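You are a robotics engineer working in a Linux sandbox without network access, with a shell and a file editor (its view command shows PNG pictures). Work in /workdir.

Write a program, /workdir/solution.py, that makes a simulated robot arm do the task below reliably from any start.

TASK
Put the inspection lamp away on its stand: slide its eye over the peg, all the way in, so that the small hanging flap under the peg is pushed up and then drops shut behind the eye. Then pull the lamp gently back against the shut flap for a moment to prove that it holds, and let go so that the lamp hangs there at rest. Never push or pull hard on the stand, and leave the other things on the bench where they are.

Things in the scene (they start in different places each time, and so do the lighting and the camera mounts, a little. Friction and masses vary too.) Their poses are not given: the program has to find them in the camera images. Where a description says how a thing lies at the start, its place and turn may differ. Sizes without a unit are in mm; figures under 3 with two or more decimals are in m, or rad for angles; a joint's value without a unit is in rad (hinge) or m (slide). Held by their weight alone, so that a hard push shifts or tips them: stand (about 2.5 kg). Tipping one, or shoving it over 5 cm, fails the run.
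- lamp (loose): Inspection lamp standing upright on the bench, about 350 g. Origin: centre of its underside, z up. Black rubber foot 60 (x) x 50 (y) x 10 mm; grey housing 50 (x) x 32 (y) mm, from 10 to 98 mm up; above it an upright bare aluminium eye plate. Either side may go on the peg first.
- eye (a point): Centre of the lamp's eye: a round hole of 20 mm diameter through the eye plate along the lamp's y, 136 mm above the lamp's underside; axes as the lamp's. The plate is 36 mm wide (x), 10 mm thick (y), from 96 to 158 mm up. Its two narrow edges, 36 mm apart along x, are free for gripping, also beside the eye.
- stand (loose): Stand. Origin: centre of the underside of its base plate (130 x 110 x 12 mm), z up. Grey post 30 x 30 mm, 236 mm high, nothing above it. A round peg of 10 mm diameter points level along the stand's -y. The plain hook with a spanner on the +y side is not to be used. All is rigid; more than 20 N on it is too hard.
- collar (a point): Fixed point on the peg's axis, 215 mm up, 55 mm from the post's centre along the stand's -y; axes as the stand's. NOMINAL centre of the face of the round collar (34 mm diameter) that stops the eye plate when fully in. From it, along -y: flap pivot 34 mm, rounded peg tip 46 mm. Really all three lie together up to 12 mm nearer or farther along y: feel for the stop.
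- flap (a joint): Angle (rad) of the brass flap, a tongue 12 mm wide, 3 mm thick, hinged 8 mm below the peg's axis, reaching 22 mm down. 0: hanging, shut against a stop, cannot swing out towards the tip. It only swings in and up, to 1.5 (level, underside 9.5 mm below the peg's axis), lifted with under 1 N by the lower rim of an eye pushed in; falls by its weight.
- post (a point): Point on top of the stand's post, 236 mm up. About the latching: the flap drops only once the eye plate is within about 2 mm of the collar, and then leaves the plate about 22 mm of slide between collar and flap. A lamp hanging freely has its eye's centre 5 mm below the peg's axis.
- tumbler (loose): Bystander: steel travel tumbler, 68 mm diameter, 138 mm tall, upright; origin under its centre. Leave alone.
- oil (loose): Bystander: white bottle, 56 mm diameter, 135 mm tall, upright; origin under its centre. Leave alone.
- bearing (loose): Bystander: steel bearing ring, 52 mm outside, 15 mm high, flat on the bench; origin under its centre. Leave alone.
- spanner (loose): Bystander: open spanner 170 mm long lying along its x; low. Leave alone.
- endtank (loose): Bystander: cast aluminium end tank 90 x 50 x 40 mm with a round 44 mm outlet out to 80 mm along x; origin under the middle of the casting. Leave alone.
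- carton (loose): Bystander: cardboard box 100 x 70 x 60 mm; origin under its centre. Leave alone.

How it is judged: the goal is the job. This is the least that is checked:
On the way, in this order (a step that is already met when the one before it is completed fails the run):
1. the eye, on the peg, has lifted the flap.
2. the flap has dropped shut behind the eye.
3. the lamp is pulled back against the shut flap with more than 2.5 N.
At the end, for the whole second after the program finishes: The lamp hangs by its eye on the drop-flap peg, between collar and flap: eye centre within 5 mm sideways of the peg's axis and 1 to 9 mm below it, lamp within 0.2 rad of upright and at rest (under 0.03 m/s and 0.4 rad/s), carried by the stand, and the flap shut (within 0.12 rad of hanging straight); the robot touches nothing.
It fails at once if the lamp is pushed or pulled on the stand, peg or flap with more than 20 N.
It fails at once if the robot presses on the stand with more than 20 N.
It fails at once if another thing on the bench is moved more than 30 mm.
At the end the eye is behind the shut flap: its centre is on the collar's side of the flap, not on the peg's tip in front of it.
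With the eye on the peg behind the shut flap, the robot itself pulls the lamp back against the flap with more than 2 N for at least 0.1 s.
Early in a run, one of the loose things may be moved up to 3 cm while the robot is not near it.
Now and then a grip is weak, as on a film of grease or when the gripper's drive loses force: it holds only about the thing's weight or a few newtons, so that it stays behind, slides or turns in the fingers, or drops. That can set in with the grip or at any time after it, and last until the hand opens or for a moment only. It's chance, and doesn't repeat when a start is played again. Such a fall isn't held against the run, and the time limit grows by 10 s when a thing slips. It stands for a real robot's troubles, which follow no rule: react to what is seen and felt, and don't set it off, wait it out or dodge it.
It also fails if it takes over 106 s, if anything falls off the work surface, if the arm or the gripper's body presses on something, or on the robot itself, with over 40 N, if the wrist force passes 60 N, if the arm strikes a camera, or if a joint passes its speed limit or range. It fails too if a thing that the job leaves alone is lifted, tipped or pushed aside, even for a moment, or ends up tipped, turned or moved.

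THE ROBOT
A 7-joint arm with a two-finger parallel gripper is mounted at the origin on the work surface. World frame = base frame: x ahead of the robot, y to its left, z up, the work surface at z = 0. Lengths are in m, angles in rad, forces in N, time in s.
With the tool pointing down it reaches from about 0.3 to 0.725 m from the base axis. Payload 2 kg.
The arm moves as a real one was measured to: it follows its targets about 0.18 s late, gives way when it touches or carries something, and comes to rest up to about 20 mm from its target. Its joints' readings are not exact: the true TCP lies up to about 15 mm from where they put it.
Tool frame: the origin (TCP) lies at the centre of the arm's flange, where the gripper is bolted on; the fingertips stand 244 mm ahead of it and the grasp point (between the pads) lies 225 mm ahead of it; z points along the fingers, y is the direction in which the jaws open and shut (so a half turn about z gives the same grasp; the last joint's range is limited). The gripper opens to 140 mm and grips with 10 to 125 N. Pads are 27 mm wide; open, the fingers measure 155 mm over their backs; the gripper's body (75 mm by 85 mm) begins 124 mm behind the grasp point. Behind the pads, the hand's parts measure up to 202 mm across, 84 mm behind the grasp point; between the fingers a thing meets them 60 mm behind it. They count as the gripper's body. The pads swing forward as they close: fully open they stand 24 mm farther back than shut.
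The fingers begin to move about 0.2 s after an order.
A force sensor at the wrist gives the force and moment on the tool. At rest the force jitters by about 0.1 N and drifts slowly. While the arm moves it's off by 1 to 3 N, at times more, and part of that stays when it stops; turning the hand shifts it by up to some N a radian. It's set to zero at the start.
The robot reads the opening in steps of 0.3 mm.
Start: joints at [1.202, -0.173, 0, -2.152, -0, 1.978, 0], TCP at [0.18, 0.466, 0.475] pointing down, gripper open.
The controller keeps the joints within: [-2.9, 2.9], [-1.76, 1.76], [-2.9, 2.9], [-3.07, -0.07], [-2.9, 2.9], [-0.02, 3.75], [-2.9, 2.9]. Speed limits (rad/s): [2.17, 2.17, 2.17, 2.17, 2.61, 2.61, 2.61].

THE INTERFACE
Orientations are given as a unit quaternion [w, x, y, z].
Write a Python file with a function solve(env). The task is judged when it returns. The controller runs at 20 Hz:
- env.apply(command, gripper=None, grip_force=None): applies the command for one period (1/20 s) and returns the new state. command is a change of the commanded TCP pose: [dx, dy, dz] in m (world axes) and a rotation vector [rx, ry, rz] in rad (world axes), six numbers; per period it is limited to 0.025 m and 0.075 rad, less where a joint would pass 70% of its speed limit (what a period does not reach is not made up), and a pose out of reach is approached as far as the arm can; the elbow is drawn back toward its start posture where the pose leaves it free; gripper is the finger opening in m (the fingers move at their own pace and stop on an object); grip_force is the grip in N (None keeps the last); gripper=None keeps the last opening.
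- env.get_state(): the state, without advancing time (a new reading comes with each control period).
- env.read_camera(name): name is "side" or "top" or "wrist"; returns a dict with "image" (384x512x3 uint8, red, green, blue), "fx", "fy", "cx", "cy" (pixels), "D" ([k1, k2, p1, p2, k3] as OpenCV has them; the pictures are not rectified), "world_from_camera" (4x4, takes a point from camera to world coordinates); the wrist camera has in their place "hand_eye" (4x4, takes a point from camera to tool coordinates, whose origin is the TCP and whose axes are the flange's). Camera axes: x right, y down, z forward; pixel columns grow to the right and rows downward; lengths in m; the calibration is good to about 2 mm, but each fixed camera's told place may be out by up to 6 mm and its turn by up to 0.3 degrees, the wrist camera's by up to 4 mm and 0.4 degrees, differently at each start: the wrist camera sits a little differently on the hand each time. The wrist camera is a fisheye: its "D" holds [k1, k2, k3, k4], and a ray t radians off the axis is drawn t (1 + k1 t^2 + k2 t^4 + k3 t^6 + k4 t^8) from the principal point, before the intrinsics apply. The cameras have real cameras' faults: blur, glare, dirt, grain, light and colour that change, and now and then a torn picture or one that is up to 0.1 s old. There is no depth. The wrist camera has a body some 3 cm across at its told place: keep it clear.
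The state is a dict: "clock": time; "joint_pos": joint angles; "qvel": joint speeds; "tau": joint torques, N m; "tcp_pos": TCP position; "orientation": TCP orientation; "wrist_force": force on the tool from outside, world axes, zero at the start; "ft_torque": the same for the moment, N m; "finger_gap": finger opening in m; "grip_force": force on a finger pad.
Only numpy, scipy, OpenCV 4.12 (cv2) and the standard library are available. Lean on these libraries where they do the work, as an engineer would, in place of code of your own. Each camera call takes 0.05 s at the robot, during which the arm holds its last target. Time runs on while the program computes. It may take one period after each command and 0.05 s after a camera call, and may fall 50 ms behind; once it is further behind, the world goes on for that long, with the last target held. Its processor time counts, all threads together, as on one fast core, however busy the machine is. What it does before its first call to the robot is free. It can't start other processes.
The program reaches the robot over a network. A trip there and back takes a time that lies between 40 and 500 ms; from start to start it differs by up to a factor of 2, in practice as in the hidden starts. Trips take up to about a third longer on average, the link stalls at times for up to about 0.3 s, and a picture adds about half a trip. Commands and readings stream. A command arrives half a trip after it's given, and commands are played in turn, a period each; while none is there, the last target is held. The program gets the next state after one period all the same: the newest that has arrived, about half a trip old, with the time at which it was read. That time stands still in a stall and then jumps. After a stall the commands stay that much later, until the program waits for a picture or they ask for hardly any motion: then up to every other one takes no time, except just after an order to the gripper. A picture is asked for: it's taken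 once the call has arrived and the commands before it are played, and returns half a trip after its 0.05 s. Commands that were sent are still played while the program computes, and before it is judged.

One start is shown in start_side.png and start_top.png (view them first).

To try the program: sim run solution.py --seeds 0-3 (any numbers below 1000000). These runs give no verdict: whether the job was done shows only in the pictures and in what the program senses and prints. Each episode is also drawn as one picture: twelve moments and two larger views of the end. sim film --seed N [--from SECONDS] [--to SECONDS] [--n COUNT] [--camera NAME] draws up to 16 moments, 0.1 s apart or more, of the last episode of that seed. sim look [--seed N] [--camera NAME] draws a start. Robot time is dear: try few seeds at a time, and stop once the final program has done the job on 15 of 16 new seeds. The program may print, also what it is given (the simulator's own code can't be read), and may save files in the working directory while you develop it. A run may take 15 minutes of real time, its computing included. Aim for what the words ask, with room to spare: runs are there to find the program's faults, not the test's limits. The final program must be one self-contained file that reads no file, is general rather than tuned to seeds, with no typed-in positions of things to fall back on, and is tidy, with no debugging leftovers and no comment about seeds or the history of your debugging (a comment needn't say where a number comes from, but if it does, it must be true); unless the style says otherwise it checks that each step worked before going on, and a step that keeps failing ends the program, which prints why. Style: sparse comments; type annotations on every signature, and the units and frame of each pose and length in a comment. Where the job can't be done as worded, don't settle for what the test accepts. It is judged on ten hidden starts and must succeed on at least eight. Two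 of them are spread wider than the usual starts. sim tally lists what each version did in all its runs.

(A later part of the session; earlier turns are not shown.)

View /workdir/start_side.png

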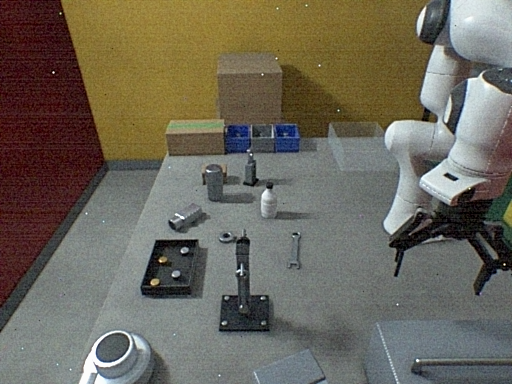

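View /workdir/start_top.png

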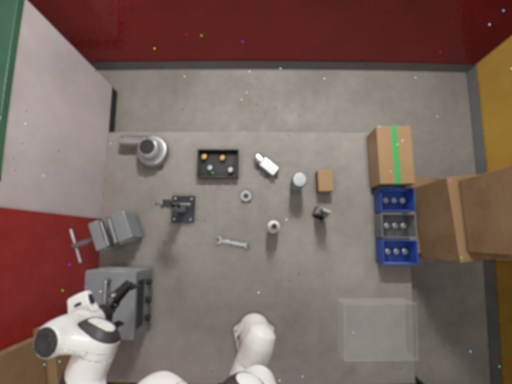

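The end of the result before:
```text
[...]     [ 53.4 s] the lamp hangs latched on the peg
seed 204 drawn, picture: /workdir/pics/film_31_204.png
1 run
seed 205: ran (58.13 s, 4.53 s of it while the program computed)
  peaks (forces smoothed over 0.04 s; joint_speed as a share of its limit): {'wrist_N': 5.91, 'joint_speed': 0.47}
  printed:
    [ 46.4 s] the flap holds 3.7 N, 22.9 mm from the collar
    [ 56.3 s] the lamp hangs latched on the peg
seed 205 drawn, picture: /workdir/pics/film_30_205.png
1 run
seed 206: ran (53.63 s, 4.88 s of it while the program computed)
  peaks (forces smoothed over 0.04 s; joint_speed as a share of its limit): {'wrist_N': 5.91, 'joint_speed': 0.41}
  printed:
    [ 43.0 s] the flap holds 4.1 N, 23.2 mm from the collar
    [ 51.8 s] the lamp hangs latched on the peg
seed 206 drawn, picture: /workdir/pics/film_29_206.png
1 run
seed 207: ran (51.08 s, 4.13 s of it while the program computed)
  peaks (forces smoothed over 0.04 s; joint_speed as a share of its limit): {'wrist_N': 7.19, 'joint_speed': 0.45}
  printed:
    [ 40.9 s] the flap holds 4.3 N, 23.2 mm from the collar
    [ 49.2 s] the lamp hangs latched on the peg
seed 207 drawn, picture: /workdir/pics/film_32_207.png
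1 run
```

```bash
cd /workdir; (for s in 208 209 210 211; do sim run solution.py --seeds $s > dev/o$s.txt 2>&1 & done; wait); cat dev/o20[89].txt dev/o21[01].txt
```

```text
seed 208: ran (59.62 s, 4.27 s of it while the program computed)
  peaks (forces smoothed over 0.04 s; joint_speed as a share of its limit): {'wrist_N': 5.89, 'joint_speed': 0.43}
  printed:
    [ 47.5 s] the flap holds 4.0 N, 23.2 mm from the collar
    [ 57.8 s] the lamp hangs latched on the peg
seed 208 drawn, picture: /workdir/pics/film_36_208.png
1 run
seed 209: ran (56.81 s, 4.1 s of it while the program computed)
  peaks (forces smoothed over 0.04 s; joint_speed as a share of its limit): {'wrist_N': 5.54, 'joint_speed': 0.52}
  printed:
    [ 45.7 s] the flap holds 3.8 N, 22.9 mm from the collar
    [ 55.0 s] the lamp hangs latched on the peg
seed 209 drawn, picture: /workdir/pics/film_35_209.png
1 run
seed 210: ran (50.08 s, 3.87 s of it while the program computed)
  peaks (forces smoothed over 0.04 s; joint_speed as a share of its limit): {'wrist_N': 5.81, 'joint_speed': 0.44}
  printed:
    [ 40.4 s] the flap holds 4.1 N, 23.0 mm from the collar
    [ 48.3 s] the lamp hangs latched on the peg
seed 210 drawn, picture: /workdir/pics/film_34_210.png
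1 run
seed 211: ran (51.93 s, 3.72 s of it while the program computed)
  peaks (forces smoothed over 0.04 s; joint_speed as a share of its limit): {'wrist_N': 5.43, 'joint_speed': 0.41}
  printed:
    [ 42.5 s] the flap holds 3.9 N, 22.3 mm from the collar
    [ 50.2 s] the lamp hangs latched on the peg
seed 211 drawn, picture: /workdir/pics/film_33_211.png
1 run
```

```bash
cd /workdir; (for s in 212 213 214 215; do sim run solution.py --seeds $s > dev/o$s.txt 2>&1 & done; wait); cat dev/o21[2-5].txt; sim tally | tail -3; md5sum solution.py
```

```text
seed 212: ran (64.14 s, 5.15 s of it while the program computed)
  peaks (forces smoothed over 0.04 s; joint_speed as a share of its limit): {'wrist_N': 5.66, 'joint_speed': 0.57}
  printed:
    [ 47.4 s] the flap holds 3.8 N, 22.9 mm from the collar
    [ 62.3 s] the pictures did not confirm that the lamp has stopped swinging
    [ 62.3 s] the lamp hangs latched on the peg
seed 212 drawn, picture: /workdir/pics/film_37_212.png
1 run
seed 213: ran (60.78 s, 4.53 s of it while the program computed)
  peaks (forces smoothed over 0.04 s; joint_speed as a share of its limit): {'wrist_N': 6.16, 'joint_speed': 0.5}
  printed:
    [ 46.9 s] the flap holds 3.8 N, 23.1 mm from the collar
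    [ 58.9 s] the lamp hangs latched on the peg
seed 213 drawn, picture: /workdir/pics/film_40_213.png
1 run
seed 214: stopped at 106.01 s: out of time (106.01 s, 10.14 s of it while the program computed)
  peaks (forces smoothed over 0.04 s; joint_speed as a share of its limit): {'wrist_N': 22.92, 'joint_speed': 0.48}
  printed:
    [ 44.6 s] the eye missed the peg
    [ 53.9 s] the eye missed the peg
    [ 61.5 s] the eye missed the peg
    [ 62.0 s] thread: the eye does not go over the peg
    [ 85.6 s] grasp: the lamp left the fingers
seed 214 drawn, picture: /workdir/pics/film_39_214.png
1 run
seed 215: ran (53.16 s, 3.98 s of it while the program computed)
  peaks (forces smoothed over 0.04 s; joint_speed as a share of its limit): {'wrist_N': 5.69, 'joint_speed': 0.4}
  printed:
    [ 43.4 s] the flap holds 3.9 N, 23.0 mm from the collar
    [ 51.4 s] the lamp hangs latched on the peg
seed 215 drawn, picture: /workdir/pics/film_38_215.png
1 run
version 13, dev/run_drop.py: 1 runs, on seeds 5; peak wrist force 6 N, highest fall 122 mm, largest shift of a thing to be left alone 0 mm
version 14, dev/run_drop.py: 2 runs, on seeds 4-5; peak wrist force 6 N, highest fall 130 mm, largest shift of a thing to be left alone 198 mm
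version 15, solution.py as it stands: 16 runs, on seeds 200-215; peak wrist force 23 N, highest fall 8 mm, largest shift of a thing to be left alone 0 mm
318036f0015e5c554d3053c95eca609d  solution.py
```

View /workdir/pics/film_39_214.png

```bash
cd /workdir; sim film --seed 214 --from 10 --to 50 --n 16 --camera wrist; sim film --seed 212 --from 61 --to 64.1 --n 16 --camera wrist; cat dev/shim.py dev/show.py
```

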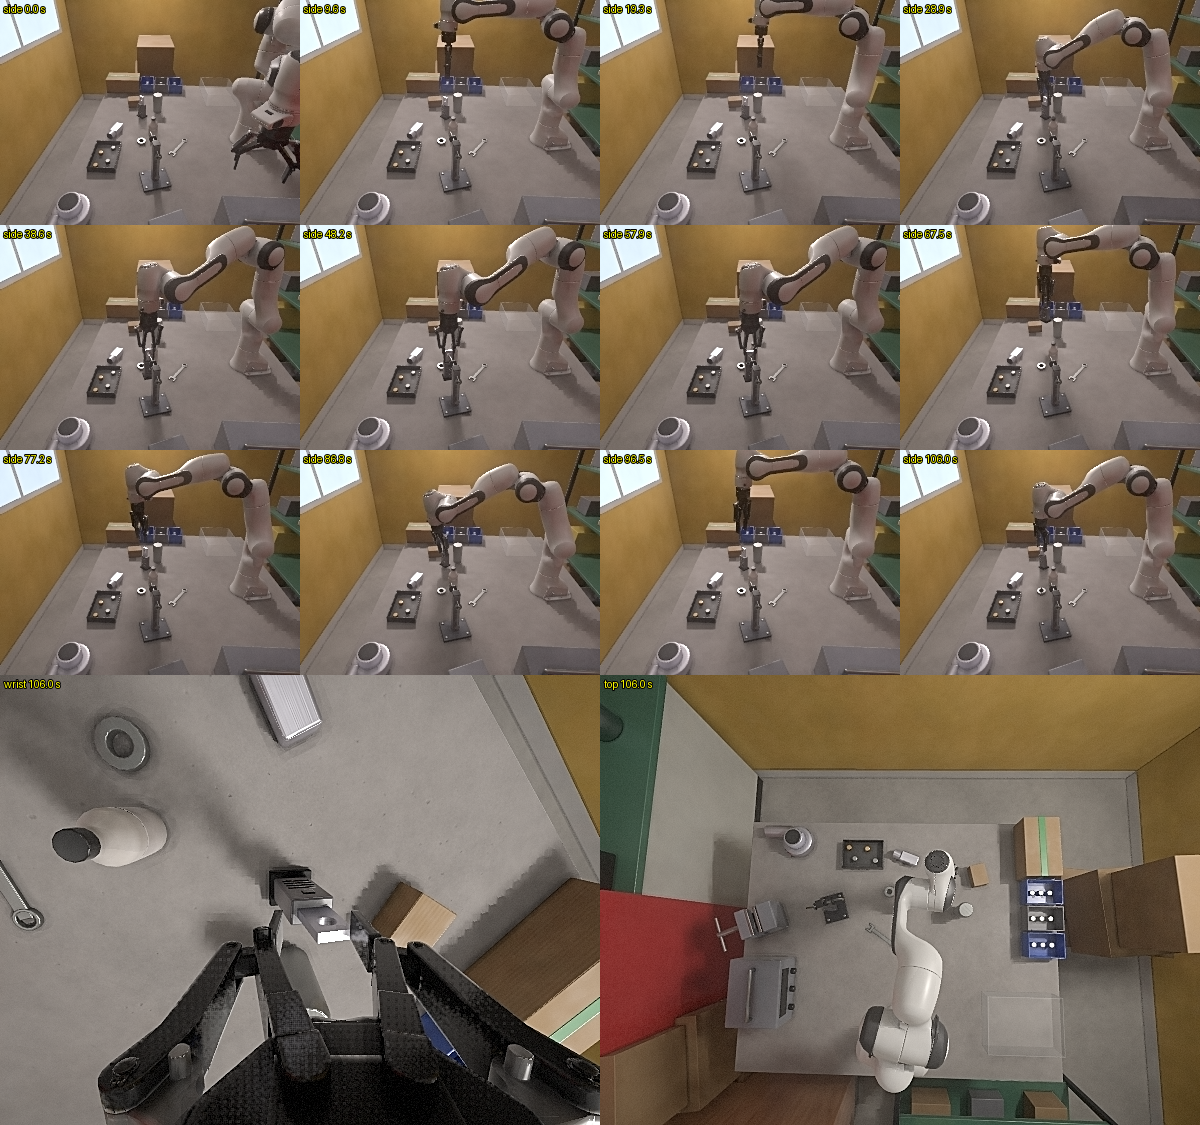

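```text
picture: /workdir/pics/part_2_214.png
picture: /workdir/pics/part_3_212.png


_solve = solve
def solve(env):
    import pickle, os, traceback, time
    ev = []
    class W:
        def apply(self, c, gripper=None, grip_force=None):
            s = env.apply(c, gripper=gripper, grip_force=grip_force); ev.append(('a', np.array(c), gripper, s, cur[0].reference.copy() if cur else None)); return s
        def get_state(self):
            s = env.get_state(); ev.append(('s', s)); return s
        def read_camera(self, n):
            c = env.read_camera(n); ev.append(('c', c, env.get_state(), cur[0].tool_from_camera if cur else None)); return c
    cur = []
    init = Arm.__init__
    def patched(self, e): init(self, e); cur[:] = [self]
    Arm.__init__ = patched
    g = globals(); fit0 = g.setdefault('_fit0', fit); look0 = g.setdefault('_look0', Arm.shoot)
    def fit1(view, model, prior, spread):
        T, s = fit0(view, model, prior, spread); ev.append(('f', sum(e[0] == 'c' for e in ev) - 1, len(model.solids), T, s, prior, model.pivot)); return T, s
    g['fit'] = fit1
    for name in 'survey find_lamp grasp move_aside right_lamp bring thread latch hang regrip check recover put_back press'.split():
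        f0 = g.setdefault('_m' + name, getattr(Job, name))
        def wrap(f0=f0, name=name):
            def f(self, *a, **k):
                d = dict(stand=self.stand.copy(), collar=self.collar, held=None if self.held is None else self.held.copy(), free=self.free_force.copy(), bench=self.bench)
                ev.append(('j', name, self.arm.clock, d))
                x = ''
                if self.held is not None:
                    x = f'tool eye {np.round(1e3*carry(self.held, EYE),1)}' if name == 'bring' else f'eye {np.round(1e3*self.eye(self.arm.tcp),1)} F {np.round(self.felt(),1)}'
                if name in ('find_lamp', 'thread'): x += f' stand {np.round(1e3*self.stand[:3,3])} {heading(self.stand):.2f} collar {self.collar:.3f} bench {1e3*self.bench:.1f}'
                print(f'  {self.arm.clock:.1f} {name} {x}')
                return f0(self, *a, **k)
            f.__name__ = name; return f
        setattr(Job, name, wrap())
    np.set_printoptions(suppress=True, linewidth=200)
    try: _solve(W())
    except Exception: traceback.print_exc(); print(traceback.format_exc())
    finally:
        Arm.__init__ = init
        k = 0
        while True:
            try: f = open(f'/workdir/dev/logs/{k}.pkl', 'xb'); break
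            except FileExistsError: k += 1
        pickle.dump(ev, f); f.close(); print('log', k)
import sys
from sol import *
from util import *
np.set_printoptions(suppress=True,precision=3,linewidth=200)
k=int(sys.argv[1]);t0=float(sys.argv[2]);t1=float(sys.argv[3])
ev,V=load(k);last={};collar=.055
for e in ev:
    if e[0]=='j': collar=e[3]['collar']
    if e[0]=='f' and t0<=V[e[1]].t<=t1:
        kind='lamp' if e[2]==3 else 'pads' if e[6][1]==0 else 'stand'
        if (e[1],kind) not in last or kind=='stand' or e[4]>last[e[1],kind][1]: last[e[1],kind]=(e[3],e[4],collar)
ims={}
for (i,kind),(T,s,c) in last.items():
    v=V[i]
    if kind=='pads': print('pads',carry(T,Z*.22)*1e3-Z*220,round(s,2));continue
    p=carry(T,EYE if kind=='lamp' else np.array([0,-.09,.215]))
    print(i,f'{v.t:.1f}',kind,np.round(p*1e3,1),turn_between(np.eye(4),T),f'{s:.2f} tool',np.round(carry(inverse(v.world_from_tool),p)*1e3,1),f'faint {v.faint:.3f}')
    ims.setdefault(i,[]).append((lamp_model(.004) if kind=='lamp' else stand_model(.005,c),T))
out=[]
for i,it in ims.items():
    c=np.mean([project(carry(inverse(V[i].world_from_camera)@T,Z*.12)) for m,T in it],0);r=93 if len(it)==1 and len(it[0][0].solids)==3 else 186
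    a=draw(V[i],it,372/(2*r),(*c,r),False);cv2.putText(a,f'{i} {V[i].t:.1f}',(4,16),0,.6,(255,0,0),2);out.append(a)
grid(out[:20],4);track(ev,int(sys.argv[4]) if len(sys.argv)>4 else 12,t0,t1)
```

View /workdir/pics/part_2_214.png

View /workdir/pics/part_3_212.png

```bash
cd /workdir; (for s in 212 214; do sim run dev/run.py --seeds $s > dev/p$s.txt 2>&1 & done; wait); cat dev/p21[24].txt
```

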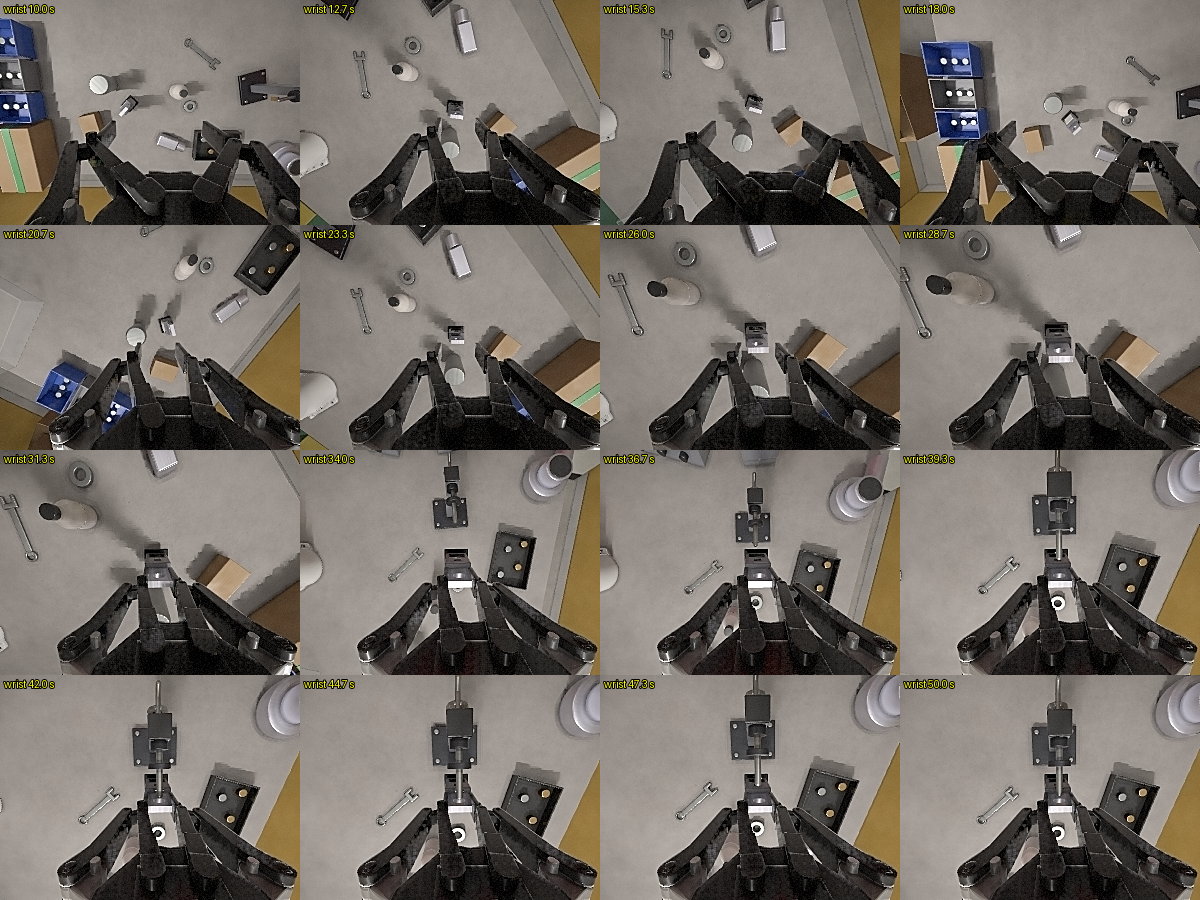

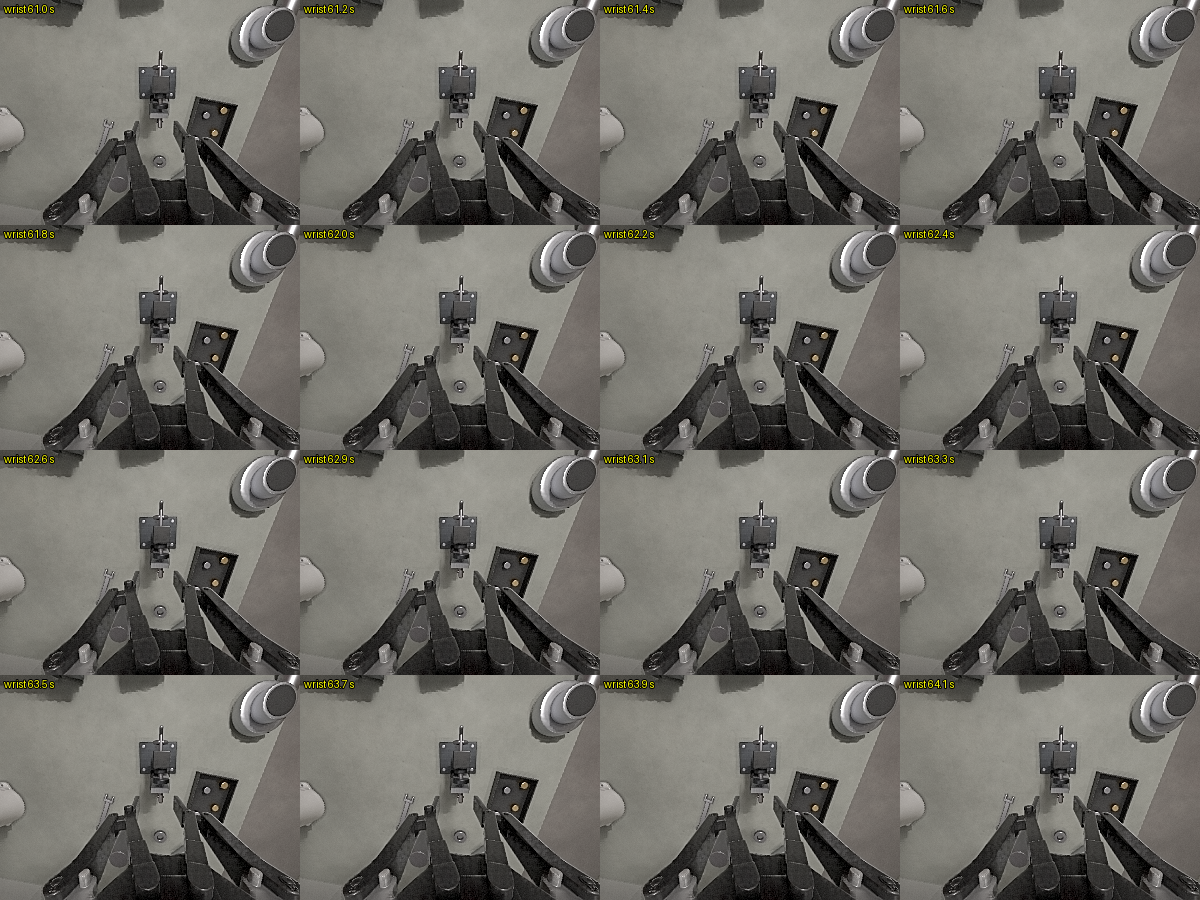

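```text
seed 212: ran (55.16 s, 4.06 s of it while the program computed)
  peaks (forces smoothed over 0.04 s; joint_speed as a share of its limit): {'wrist_N': 6.07, 'joint_speed': 0.57}
  printed:
      0.0 survey 
      5.1 find_lamp  stand [570. 282.  -1.] 0.19 collar 0.047 bench 0.0
      12.2 grasp 
      19.5 bring tool eye [-12.5   0.1 220.4]
      26.1 thread eye [  1.6 -87.1  56.5] F [-0.7 -0.1 -1.8] stand [565. 280.  -4.] 0.20 collar 0.048 bench -3.4
      34.1 latch eye [ -0.9 -42.5  -5.4] F [-0.7 -0.3  1.7]
      34.1 press eye [ -0.9 -42.5  -5.4] F [-0.7 -0.3  1.7]
      39.5 press eye [ 0.9 -5.2 -4.3] F [ 0.3 -3.3  1.3]
    [ 44.6 s] the flap holds 3.9 N, 22.7 mm from the collar
      44.6 hang eye [  2.3 -27.8  -3.6] F [ 1.3  3.9 -0.8]
      49.0 check 
    [ 53.3 s] the lamp hangs latched on the peg
    log 23
seed 212 drawn, picture: /workdir/pics/film_42_212.png
1 run
seed 214: stopped at 106.01 s: out of time (106.01 s, 13.72 s of it while the program computed)
  peaks (forces smoothed over 0.04 s; joint_speed as a share of its limit): {'wrist_N': 6.92, 'joint_speed': 0.67}
  printed:
      0.0 survey 
      4.8 find_lamp  stand [523. 299.  -4.] 0.28 collar 0.053 bench 0.0
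      13.5 grasp 
    [ 21.9 s] grasp: the lamp sits badly in the fingers
      21.9 recover eye [ -82.  -466.8  -60. ] F [-0.1 -0.  -4.2]
      22.6 put_back eye [ -82.  -466.8  -60. ] F [-0.   0.1 -4.1]
      27.8 grasp 
      37.1 bring tool eye [-10.   -1.  220.3]
      43.0 thread eye [  2.9 -85.6  43.8] F [ 0.1  0.3 -4.7] stand [521. 299.  -5.] 0.27 collar 0.051 bench -3.8
    [ 50.8 s] the eye missed the peg
    [ 55.7 s] the lamp has slipped in the fingers
    [ 61.5 s] the eye missed the peg
      69.6 hang eye [ -0.8 -41.6  -9.8] F [-0.2 -0.6  0.7]
      75.9 regrip 
    [ 83.0 s] regrip: the hand was not seen to come to the plate
      83.0 recover 
      83.9 regrip 
      86.3 find_lamp  stand [523. 300.  -6.] 0.28 collar 0.051 bench -3.8
    log 24
seed 214 drawn, picture: /workdir/pics/film_41_214.png
1 run
```

```bash
cd /workdir/dev; cat util.py; python3 show.py 24 0 60
```

View /workdir/dev/m.png

```text
import pickle,numpy as np,cv2
from scipy.spatial.transform import Rotation as Rot
def T_of(s):
    T=np.eye(4);T[:3,:3]=Rot.from_quat(s['orientation'],scalar_first=True).as_matrix();T[:3,3]=s['tcp_pos'];return T
def draw(v,items,scale=1,crop=None,mask=True):
    g=np.clip(v.grey*240/np.percentile(v.grey,99),0,255).astype(np.uint8)
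    im=cv2.cvtColor(g,cv2.COLOR_GRAY2BGR)
    if mask: im[v.usable==0,0]=np.maximum(im[v.usable==0,0],110)
    o=np.zeros(2)
    if crop is not None:
        o=np.round(np.array(crop[:2])-crop[2]);im=cv2.warpAffine(im,np.array([[1,0,-o[0]],[0,1,-o[1]]],float),(2*crop[2],2*crop[2]))
    im=cv2.resize(im,None,fx=scale,fy=scale,interpolation=cv2.INTER_CUBIC)
    for m,T in items:
        _,px,n,pol,w=v.outline(m,T)
        for p,k,q in zip(px,n,pol):
            c=(p-o+.5)*scale-.5;cv2.circle(im,tuple(np.round(c*16).astype(int).tolist()),16,(0,0,255) if q==0 else (0,200,0),-1,cv2.LINE_AA,4)
    return im
def grid(ims,n,fn='/workdir/dev/m.png'):
    ims=list(ims)
    while len(ims)%n: ims.append(ims[0]*0)
    cv2.imwrite(fn,np.vstack([np.hstack(ims[i:i+n]) for i in range(0,len(ims),n)]))
def load(k):
    from vis import View
    ev=pickle.load(open(f'/workdir/dev/logs/{k}.pkl','rb'))
    cs=[e for e in ev if e[0]=='c'];he=[e[3] for e in cs if e[3] is not None][0]
    V=[View(e[1],T_of(e[2]),he,e[2]['finger_gap']) for e in cs]
    for v,e in zip(V,cs): v.t=e[2]['clock'];v.image=e[1]['image'];v.shot=e[1]
    return ev,V
def track(ev,d=12,t0=0,t1=999,fn='/workdir/dev/m2.png'):
    from plot import plot
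    A=[e for e in ev if e[0]=='a'];I=[i for i in range(d,len(A)) if t0<=A[i][3]['clock']<=t1];S=[A[i][3] for i in I];G=np.array([0,0,.225,1])
    m=np.array([(T_of(s)@G)[:3] for s in S]);r=np.array([(A[i-d][4]@G)[:3] for i in I])
    plot([s['clock'] for s in S],[('pos',1e3*np.c_[m-m[0],r-m[0]]),('err',np.clip(1e3*(m-r),-15,15)),('rot',np.clip([Rot.from_matrix(T_of(A[i][3])[:3,:3]@A[i-d][4][:3,:3].T).as_rotvec() for i in I],-.04,.04)),('F',[s['wrist_force'] for s in S]),('T',[s['ft_torque'] for s in S]),('gap,grip',[(1e3*s['finger_gap'],s['grip_force']) for s in S])],fn)
pads [ 0.202 -0.52  -1.156] 0.58
1 4.8 stand [545.9 214.2 211.8] [-0.008 -0.012  0.283] 0.71 tool [-46.9  20.  362.6] faint 0.030
pads [ 0.376 -0.635 -1.278] 0.56
2 8.7 lamp [ 585.5 -228.6  134.6] [-0.009  0.016  2.382] 0.60 tool [ 12.5  98.8 443.9] faint 0.030
3 13.5 lamp [ 587.1 -226.   132.9] [-0.026 -0.005 -0.747] 0.59 tool [ 15.7  -2.1 382.9] faint 0.030
4 15.8 lamp [ 587.8 -223.6  133. ] [-0.022 -0.001 -0.749] 0.63 tool [-16.2  -1.2 285.9] faint 0.030
5 18.2 lamp [ 588.2 -221.8  131.9] [-0.022 -0.    -0.741] 0.53 tool [-13.7   0.7 221.8] faint 0.030
6 19.6 lamp [ 588.3 -221.9  132.2] [-0.023 -0.001 -0.747] 0.64 tool [ -8.7   0.  223. ] faint 0.030
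7 21.9 lamp [ 586.6 -222.2  153.2] [-0.027 -0.011 -0.737] 0.63 tool [ -7.4   0.5 224.8] faint 0.030
8 27.8 lamp [ 593.1 -220.7  132.7] [-0.109  0.025 -0.755] 0.58 tool [ 14.   -3.3 381.4] faint 0.030
9 31.0 lamp [ 594.5 -217.6  130.5] [-0.114  0.033 -0.748] 0.57 tool [-13.9   1.4 282.4] faint 0.030
10 33.4 lamp [ 596.  -214.5  131.2] [-0.122  0.037 -0.737] 0.51 tool [-15.8   0.7 220.6] faint 0.030
11 34.8 lamp [ 596.1 -214.4  132.6] [-0.129  0.037 -0.736] 0.54 tool [ -9.8  -1.4 220.3] faint 0.030
12 37.1 lamp [ 596.4 -215.2  157.1] [-0.129  0.031 -0.742] 0.60 tool [-10.   -1.  220.5] faint 0.030
13 40.9 lamp [570.3 128.2 296.8] [0.165 0.007 0.274] 0.57 tool [-10.2  -0.7 221.3] faint 0.030
13 40.9 stand [544.4 214.  210.4] [-0.01  -0.001  0.273] 0.75 tool [-83.2   2.  322. ] faint 0.030
14 45.0 lamp [550.4 193.  208.4] [-0.021 -0.006  0.269] 0.53 tool [ -9.8  -0.6 221.1] faint 0.030
14 45.0 stand [545.4 216.1 210.4] [-0.008 -0.006  0.275] 0.71 tool [-33.4  -1.8 218.8] faint 0.030
15 52.7 lamp [554.1 195.5 204.6] [-0.028 -0.019  0.265] 0.48 tool [-10.1  -0.5 221.6] faint 0.030
15 52.7 stand [544.8 216.9 210.4] [-0.008 -0.005  0.275] 0.69 tool [-33.1   2.7 215.3] faint 0.030
16 54.2 lamp [553.5 195.  204. ] [-0.025 -0.015  0.265] 0.51 tool [ -9.8  -0.6 221.3] faint 0.030
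16 54.2 stand [544.8 216.9 210.6] [-0.009 -0.005  0.276] 0.73 tool [-33.1   1.8 214.2] faint 0.030
17 55.7 lamp [552.2 194.8 202.5] [-0.    -0.009  0.269] 0.49 tool [ -7.5  -0.6 221.8] faint 0.030
17 55.7 stand [544.6 216.8 210.8] [-0.009 -0.005  0.275] 0.70 tool [-30.7   0.7 213.2] faint 0.030
```

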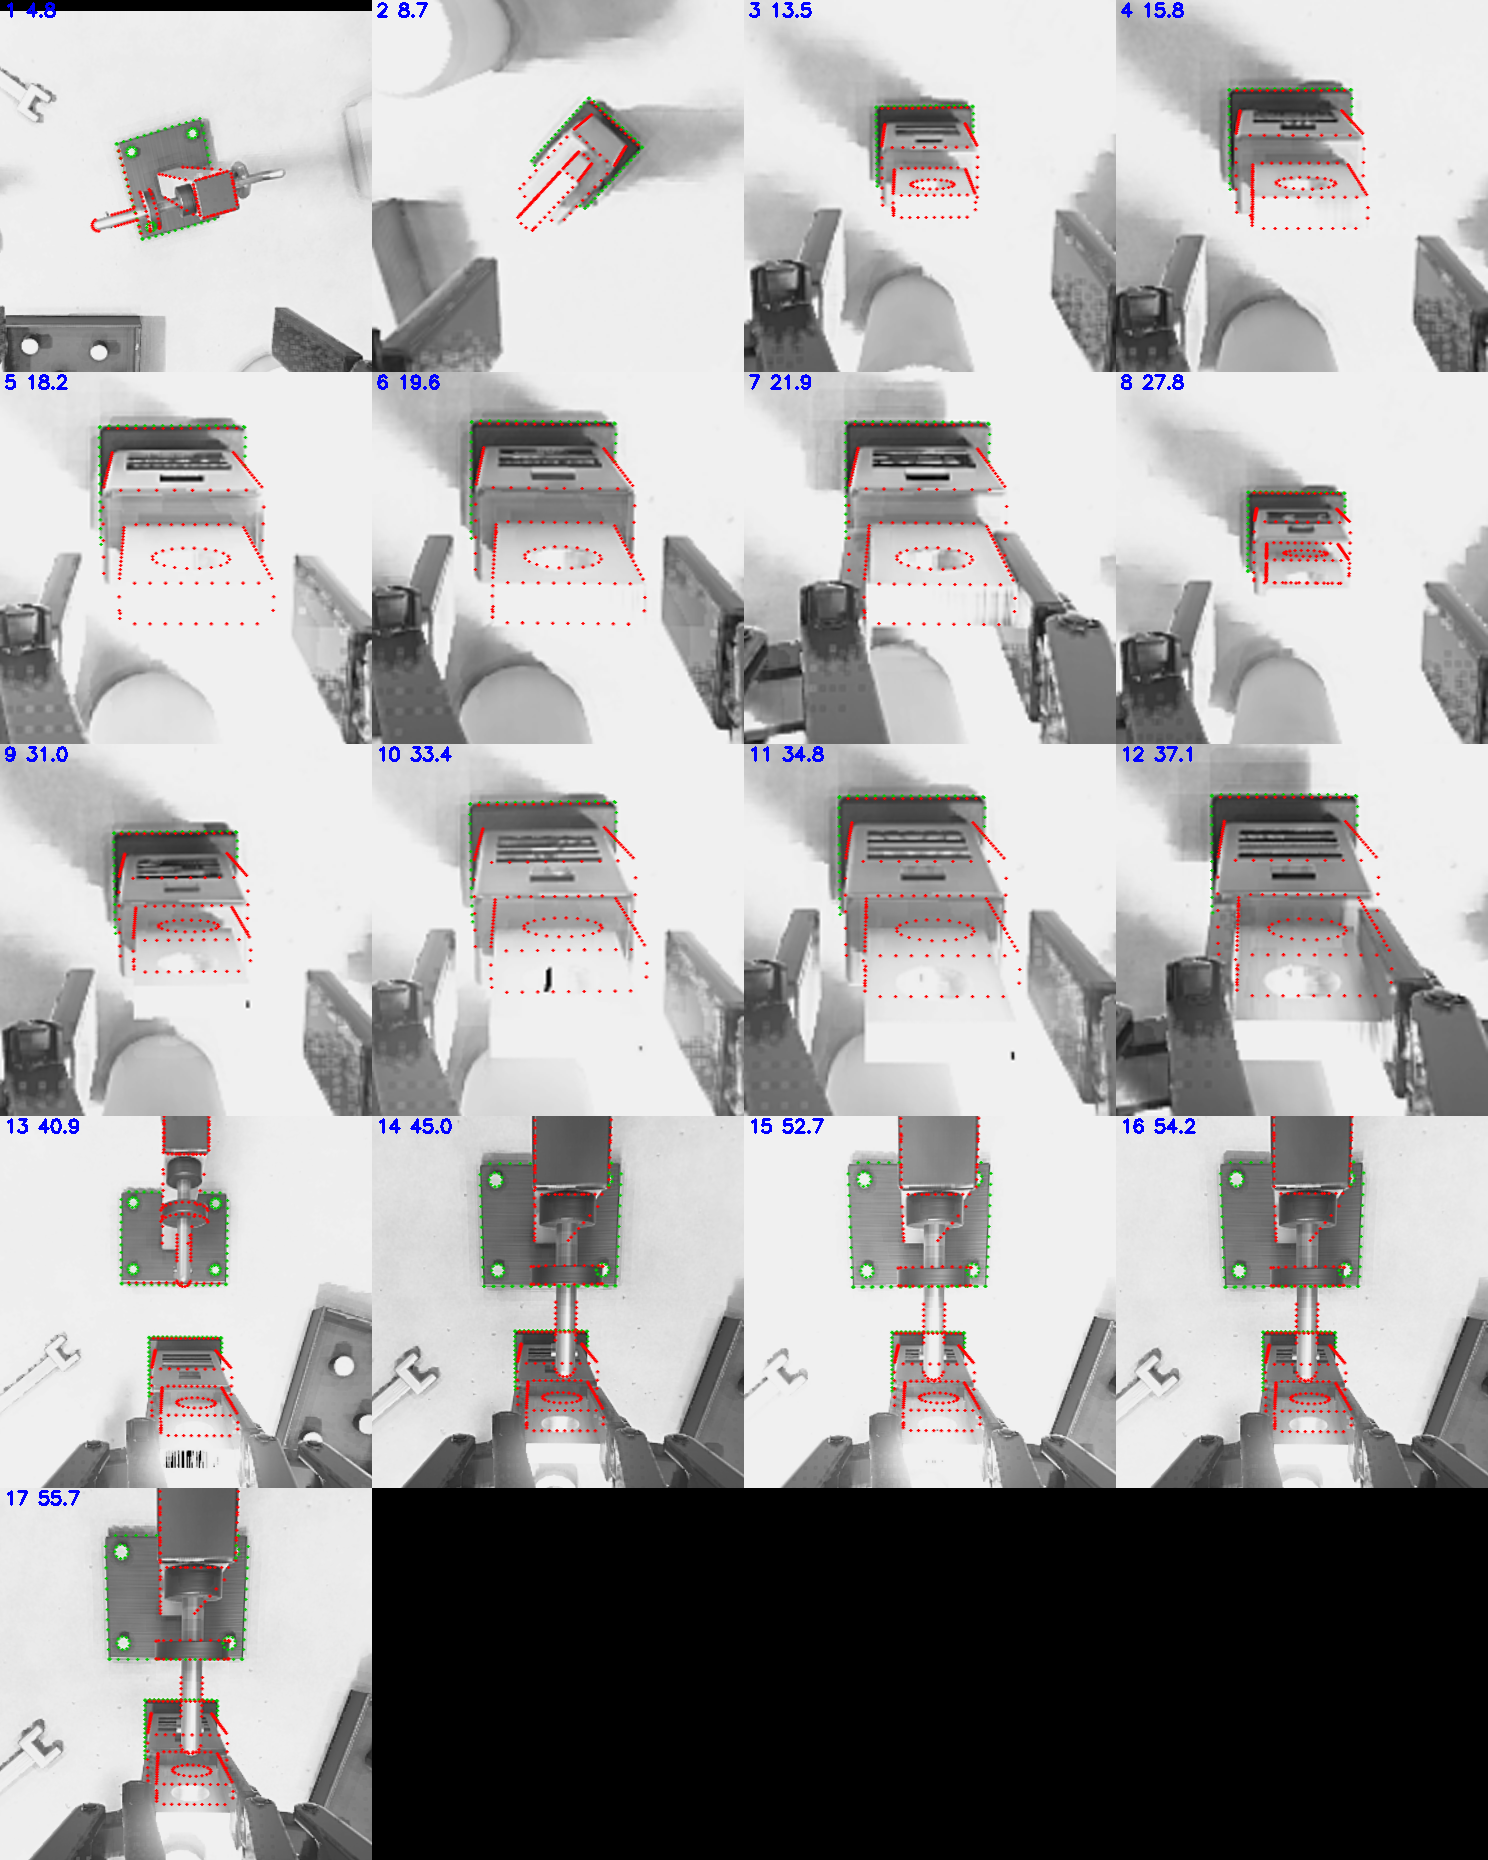

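```bash
cd /workdir/dev; cat > land.py <<'EOF'
from sol import *
from util import *
np.set_printoptions(suppress=True,precision=3,linewidth=200)
ev,V=load(24)
F={}
for e in ev:
    if e[0]=='f' and e[2]==3 and (e[1] not in F or e[4]>F[e[1]][1]): F[e[1]]=(e[3],e[4])
m=lamp_model(.003)
for i in (3,4,5,6,7,8,9,10,11,12):
    T=F[i][0]; up=pose(T[:3,3],heading(T)*Z); res=[]
    for tilt in np.arange(-.14,.1,.02):
        for dy in np.arange(-.012,.0121,.004):
            g=up@pose(dy*Y,tilt*X); p=polish(V[i],m,g,FINE,g); res.append((V[i].score(m,p),p))
    res.sort(key=lambda r:-r[0]); keep=[]
    for s,p in res:
        e=carry(inverse(up)@p,EYE); 
        if all(abs(e[1]-k[1][1])>.003 for k in keep): keep.append((s,e,turn_between(np.eye(4),inverse(up)@p)))
    print(i,' | '.join(f'{s:.2f} y{1e3*e[1]:.0f} z{1e3*(e[2]-.136):.0f} tilt{r[0]:.2f}' for s,e,r in keep[:4]))
ims=[cv2.resize(V[i].image[130:280,190:340,::-1],None,fx=2.6,fy=2.6,interpolation=cv2.INTER_CUBIC) for i in (3,4,6,7,8,9,11,12)]
a=cv2.imread('../pics/part_2_214.png')
for r,c in ((1,1),(1,2),(1,3),(2,0)):
    ims.append(cv2.resize(cv2.resize(a[225*r:225*r+225,300*c:300*c+300],(512,384))[130:280,190:340],None,fx=2.6,fy=2.6,interpolation=cv2.INTER_CUBIC))
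grid(ims,4)
EOF
python3 land.py; python3 show.py 24 60 110 | head -40; python3 land.py >/dev/null
```

View /workdir/dev/m.png

```text
3 0.62 y21 z-3 tilt-0.12 | 0.61 y12 z-1 tilt-0.09 | 0.59 y24 z-2 tilt-0.15 | 0.59 y2 z-2 tilt-0.02
4 0.63 y2 z-0 tilt-0.02 | 0.62 y11 z-1 tilt-0.09 | 0.59 y8 z0 tilt-0.06 | 0.56 y18 z-1 tilt-0.10
5 0.61 y19 z-2 tilt-0.14 | 0.56 y14 z-3 tilt-0.11 | 0.56 y23 z-3 tilt-0.15 | 0.54 y11 z-3 tilt-0.08
6 0.64 y2 z-0 tilt-0.02 | 0.63 y20 z-1 tilt-0.15 | 0.59 y11 z-1 tilt-0.08 | 0.53 y6 z-1 tilt-0.05
7 0.63 y2 z-1 tilt-0.02 | 0.61 y19 z-1 tilt-0.14 | 0.58 y13 z-1 tilt-0.10 | 0.53 y6 z-1 tilt-0.05
8 0.58 y15 z-1 tilt-0.11 | 0.57 y24 z-3 tilt-0.14 | 0.57 y2 z-1 tilt-0.02 | 0.56 y27 z-3 tilt-0.17
9 0.58 y18 z-1 tilt-0.14 | 0.57 y15 z-1 tilt-0.11 | 0.57 y4 z2 tilt-0.03 | 0.55 y12 z-1 tilt-0.09
10 0.52 y3 z1 tilt-0.02 | 0.52 y19 z-0 tilt-0.14 | 0.49 y14 z-0 tilt-0.11 | 0.47 y0 z1 tilt-0.00
11 0.58 y3 z-0 tilt-0.02 | 0.54 y18 z-1 tilt-0.13 | 0.50 y-0 z-1 tilt0.00 | 0.50 y12 z-0 tilt-0.09
12 0.59 y2 z-2 tilt-0.02 | 0.59 y17 z-1 tilt-0.13 | 0.54 y13 z0 tilt-0.09 | 0.50 y8 z-2 tilt-0.06
18 63.8 lamp [548.7 197.4 214.9] [-0.005 -0.008  0.274] 0.51 tool [ -7.6  -0.4 221.7] faint 0.030
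18 63.8 stand [543.9 219.9 211.1] [-0.024 -0.011  0.283] 0.65 tool [-30.7  -1.9 225.2] faint 0.030
19 77.0 stand [544.9 218.5 211.1] [-0.025 -0.012  0.28 ] 0.77 tool [ -7.7   1.9 278.5] faint 0.030
20 78.7 lamp [542.8 234.2 205.7] [-0.025 -0.012  0.298] 0.30 tool [-12.7  -1.6 283.8] faint 0.030
21 79.8 lamp [542.7 234.4 205.7] [-0.025 -0.012  0.296] 0.28 tool [-12.9  -1.6 283.8] faint 0.030
22 80.9 lamp [542.7 234.3 205.7] [-0.025 -0.012  0.296] 0.30 tool [-12.9  -1.6 283.8] faint 0.030
23 82.0 lamp [542.7 234.4 205.7] [-0.025 -0.012  0.296] 0.30 tool [-12.9  -1.6 283.8] faint 0.030
24 83.0 lamp [542.7 234.4 205.7] [-0.025 -0.012  0.295] 0.31 tool [-13.   -1.6 283.8] faint 0.030
25 85.0 stand [545.5 216.6 210.9] [-0.018 -0.012  0.279] 0.74 tool [  4.3  -0.6 295.8] faint 0.030
26 86.3 stand [545.7 216.6 210.9] [-0.018 -0.012  0.28 ] 0.76 tool [  4.3  -0.7 296.3] faint 0.030
27 89.8 lamp [528.7 253.5 135.7] [-0.286 -0.086  0.323] 0.64 tool [-51.6 -26.6 424. ] faint 0.030
28 95.9 lamp [582.5 223.8 152.3] [-0.249 -0.123  0.275] 0.48 tool [ 69.7 -43.7 380.4] faint 0.030
29 100.5 lamp [ 496.3 -251.8  140.4] [-0.12  -0.004  0.01 ] 0.33 tool [-74.5 125.  437.5] faint 0.030
30 104.4 lamp [ 595.4 -336.9  142.3] [-0.024 -0.308  0.105] 0.52 tool [ 93.8  42.8 439.7] faint 0.030
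```

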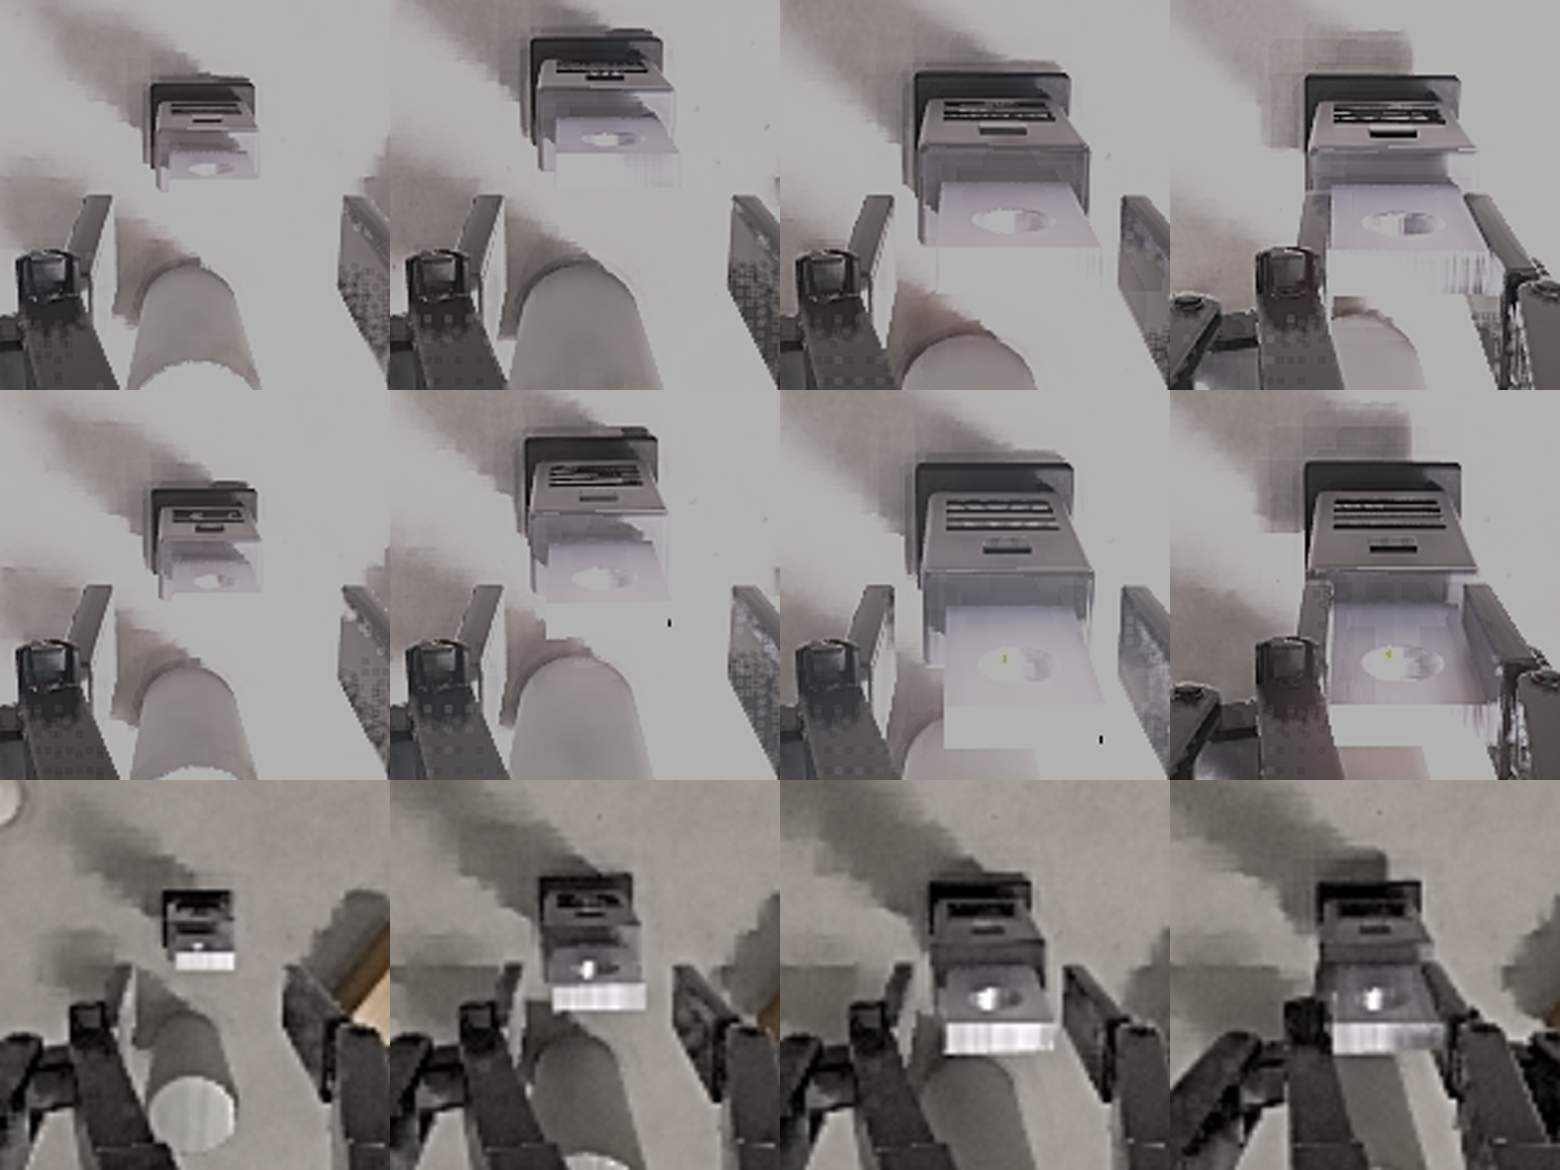

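```bash
cd /workdir/dev; ls logs; cat margins.py; cat > stats.py <<'EOF'
from sol import *
from util import *
np.set_printoptions(suppress=True,precision=3,linewidth=200)
for k in range(25):
    try: ev,V=load(k)
    except Exception as x: print(k,x); continue
    F={}
    for e in ev:
        if e[0]=='f' and e[2]==3 and (e[1] not in F or e[4]>F[e[1]][1]): F[e[1]]=(e[3],e[4])
    v=V[min(4,len(V)-1)]
    med=[np.median(np.hypot(v.gx,v.gy)[v.usable>0]) for v in V[1:7]]
    print(k,len(V),'grey',np.percentile(v.grey[v.usable>0],[2,25,50,75,99]).round(),'med',np.round(1e3*np.array(med),1),'tilts',[tuple((100*(T[:3,:3].T@Z)[:2]).round(1).tolist()) for i,(T,s) in list(F.items())[:4]],[round(s,2) for i,(T,s) in list(F.items())[:6]])
EOF
python3 stats.py
```

```text
0.pkl
1.pkl
10.pkl
11.pkl
12.pkl
13.pkl
14.pkl
15.pkl
16.pkl
17.pkl
18.pkl
19.pkl
2.pkl
20.pkl
21.pkl
22.pkl
23.pkl
24.pkl
3.pkl
4.pkl
5.pkl
6.pkl
7.pkl
8.pkl
9.pkl
import sys
from sol import *
from util import *
np.set_printoptions(suppress=True,precision=1,linewidth=220)
for k in map(int,sys.argv[1:]):
    ev=pickle.load(open(f'logs/{k}.pkl','rb'));st='';best={};pads=None
    for e in ev:
        if e[0]=='j': st=e[1]
        if e[0]=='f':
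            kind='L' if e[2]==3 else 'P' if e[6][1]==0 else 'S'
            if kind=='P': pads=carry(e[3],Z*.22)*1e3-220*Z
            best[e[1],kind,st]=max(best.get((e[1],kind,st),0),e[4])
    out='';p=''
    for (i,kind,st),s in best.items():
        out+=(f' |{st[:4]}' if st!=p else '')+f' {kind}{100*s:.0f}';p=st
    print(k,pads,out)
0 3 grey [ 44.  81. 101. 111. 146.] med [4.7 4.9] tilts [] []
1 19 grey [ 39.  73.  88.  93. 161.] med [4.7 4.5 4.6 4.7 4.8 4.7] tilts [] []
2 12 grey [ 91. 175. 176. 177. 177.] med [1.2 0.9 0.6 0.7 0.3 0.6] tilts [(-1.4, -1.7), (-1.9, -1.9), (-1.8, -1.7), (-1.6, -1.5)] [0.75, 0.61, 0.63, 0.65, 0.6, 0.6]
3 13 grey [ 58.  93. 111. 118. 176.] med [4.8 4.5 4.8 4.8 4.7 4.8] tilts [(-2.0, 0.4), (-2.3, 0.1), (-2.4, 0.2), (-2.0, 0.2)] [0.69, 0.72, 0.71, 0.68, 0.67, 0.64]
4 24 grey [ 75. 141. 146. 153. 173.] med [3.5 2.1 1.8 3.2 2.3 3.6] tilts [(-1.8, -0.5), (-1.8, -0.0), (-1.5, 0.2), (-1.0, 0.1)] [0.68, 0.69, 0.67, 0.67, 0.68, 0.64]
5 12 grey [ 72. 138. 149. 154. 166.] med [5.1 6.  3.  4.5 5.5 4.5] tilts [(-1.7, -0.7), (-2.5, -0.1), (-2.6, 0.1), (-1.8, -0.1)] [0.67, 0.73, 0.73, 0.65, 0.69, 0.68]
6 16 grey [ 43. 130. 160. 171. 177.] med [4.5 6.  4.4 5.2 5.3 5.6] tilts [(-1.1, -0.5), (-1.6, -1.8), (-2.5, -0.0), (-0.8, -0.3)] [0.73, 0.68, 0.72, 0.77, 0.73, 0.64]
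7 15 grey [ 52.  91.  97. 105. 130.] med [5.  4.8 4.5 4.8 4.8 4.7] tilts [(-2.4, 1.1), (1.4, -1.5), (1.0, -1.9), (0.8, -1.5)] [0.74, 0.74, 0.75, 0.7, 0.67, 0.66]
8 20 grey [ 66. 120. 134. 138. 174.] med [4.3 4.2 4.  4.  3.3 4. ] tilts [(-1.7, -0.5), (-1.7, -0.4), (-1.9, -0.2), (-1.5, -0.3)] [0.76, 0.73, 0.74, 0.73, 0.73, 0.66]
9 33 grey [ 47.  93. 107. 119. 177.] med [5.4 5.9 5.5 5.5 5.5 5.1] tilts [(0.4, 1.8), (0.1, -2.2), (-0.3, -1.9), (-0.3, -1.6)] [0.75, 0.74, 0.73, 0.68, 0.66, 0.65]
10 21 grey [ 55.  96. 102. 111. 138.] med [5.  4.8 4.5 4.8 4.8 4.8] tilts [(-2.3, 1.0), (1.4, -1.6), (1.0, -1.7), (0.8, -1.6)] [0.74, 0.74, 0.75, 0.71, 0.69, 0.74]
11 16 grey [ 52.  85.  93. 102. 158.] med [5.7 5.6 5.1 5.1 5.5 5.6] tilts [(0.1, 1.8), (-0.3, -1.8), (-0.1, -1.7), (-0.3, -1.7)] [0.76, 0.73, 0.73, 0.68, 0.66, 0.66]
12 15 grey [ 52.  91.  97. 105. 131.] med [4.8 4.8 4.5 4.8 4.8 4.8] tilts [(-2.4, 1.0), (1.2, -1.6), (1.2, -1.7), (0.7, -1.7)] [0.74, 0.74, 0.75, 0.72, 0.67, 0.67]
13 20 grey [ 75. 121. 128. 138. 165.] med [3.4 4.  3.5 3.9 1.7 2.2] tilts [(-1.9, -0.0), (-1.5, -0.4), (-1.4, -0.2), (-1.4, -0.1)] [0.45, 0.67, 0.65, 0.63, 0.63, 0.63]
14 12 grey [ 76. 116. 149. 156. 166.] med [3.2 2.8 3.  3.3 3.2 3.1] tilts [(-1.0, 0.2), (-1.3, -0.8), (-1.4, -0.8), (-1.0, -0.8)] [0.6, 0.68, 0.7, 0.73, 0.68, 0.65]
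15 14 grey [ 48. 114. 122. 126. 135.] med [4.1 4.1 3.5 3.8 3.9 3.9] tilts [(-0.1, 1.0), (0.3, -1.4), (0.2, -1.8), (0.2, -1.6)] [0.7, 0.62, 0.61, 0.63, 0.64, 0.69]
16 13 grey [ 69. 128. 142. 148. 164.] med [5.  5.  4.5 4.4 4.1 4.7] tilts [(-0.3, -1.2), (-0.7, -2.1), (-0.8, -1.6), (-0.6, -1.3)] [0.78, 0.73, 0.73, 0.72, 0.74, 0.69]
17 14 grey [ 89. 155. 161. 171. 177.] med [2.1 2.6 2.7 2.2 2.3 1.8] tilts [(-1.1, -1.3), (-1.4, -0.8), (-1.4, -0.8), (-1.1, -0.9)] [0.82, 0.73, 0.75, 0.76, 0.75, 0.71]
18 16 grey [ 42. 110. 138. 147. 167.] med [3.6 3.  4.6 4.3 3.9 4.2] tilts [(-1.3, -0.6), (-1.4, -0.9), (-1.6, -0.9), (-1.0, -0.8)] [0.81, 0.62, 0.66, 0.67, 0.66, 0.64]
19 15 grey [ 51. 105. 117. 121. 147.] med [3.8 3.8 3.7 4.  4.  4.1] tilts [(-0.1, -0.6), (-1.8, -0.2), (-1.7, -0.3), (-1.2, -0.4)] [0.65, 0.72, 0.48, 0.54, 0.54, 0.54]
20 26 grey [ 52.  91.  97. 105. 131.] med [4.8 4.8 4.5 4.8 4.8 4.8] tilts [(-2.3, 1.0), (1.2, -1.7), (1.2, -1.7), (0.7, -1.6)] [0.74, 0.74, 0.74, 0.72, 0.68, 0.67]
21 22 grey [ 45.  80.  86.  93. 116.] med [4.8 4.8 4.4 4.7 4.8 4.8] tilts [(-2.4, 1.0), (1.1, -1.7), (1.0, -1.7), (1.1, -1.6)] [0.74, 0.74, 0.74, 0.71, 0.66, 0.65]
22 34 grey [ 45. 116. 157. 166. 173.] med [3.9 4.5 3.6 3.4 3.8 3.9] tilts [(-1.8, -0.1), (-1.9, -0.4), (-2.1, -0.2), (-2.0, -0.2)] [0.73, 0.7, 0.73, 0.73, 0.73, 0.74]
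23 13 grey [ 50.  94. 105. 111. 177.] med [4.5 4.3 4.5 4.7 4.4 4.5] tilts [(-0.7, 0.1), (-1.9, 0.4), (-1.5, 0.3), (-1.4, 0.3)] [0.72, 0.73, 0.71, 0.68, 0.68, 0.68]
24 31 grey [ 89. 171. 176. 177. 177.] med [1.1 1.1 0.2 0.6 0.  0. ] tilts [(-1.1, 0.9), (1.4, -2.2), (0.9, -2.0), (0.8, -2.0)] [0.6, 0.59, 0.63, 0.53, 0.64, 0.63]
```

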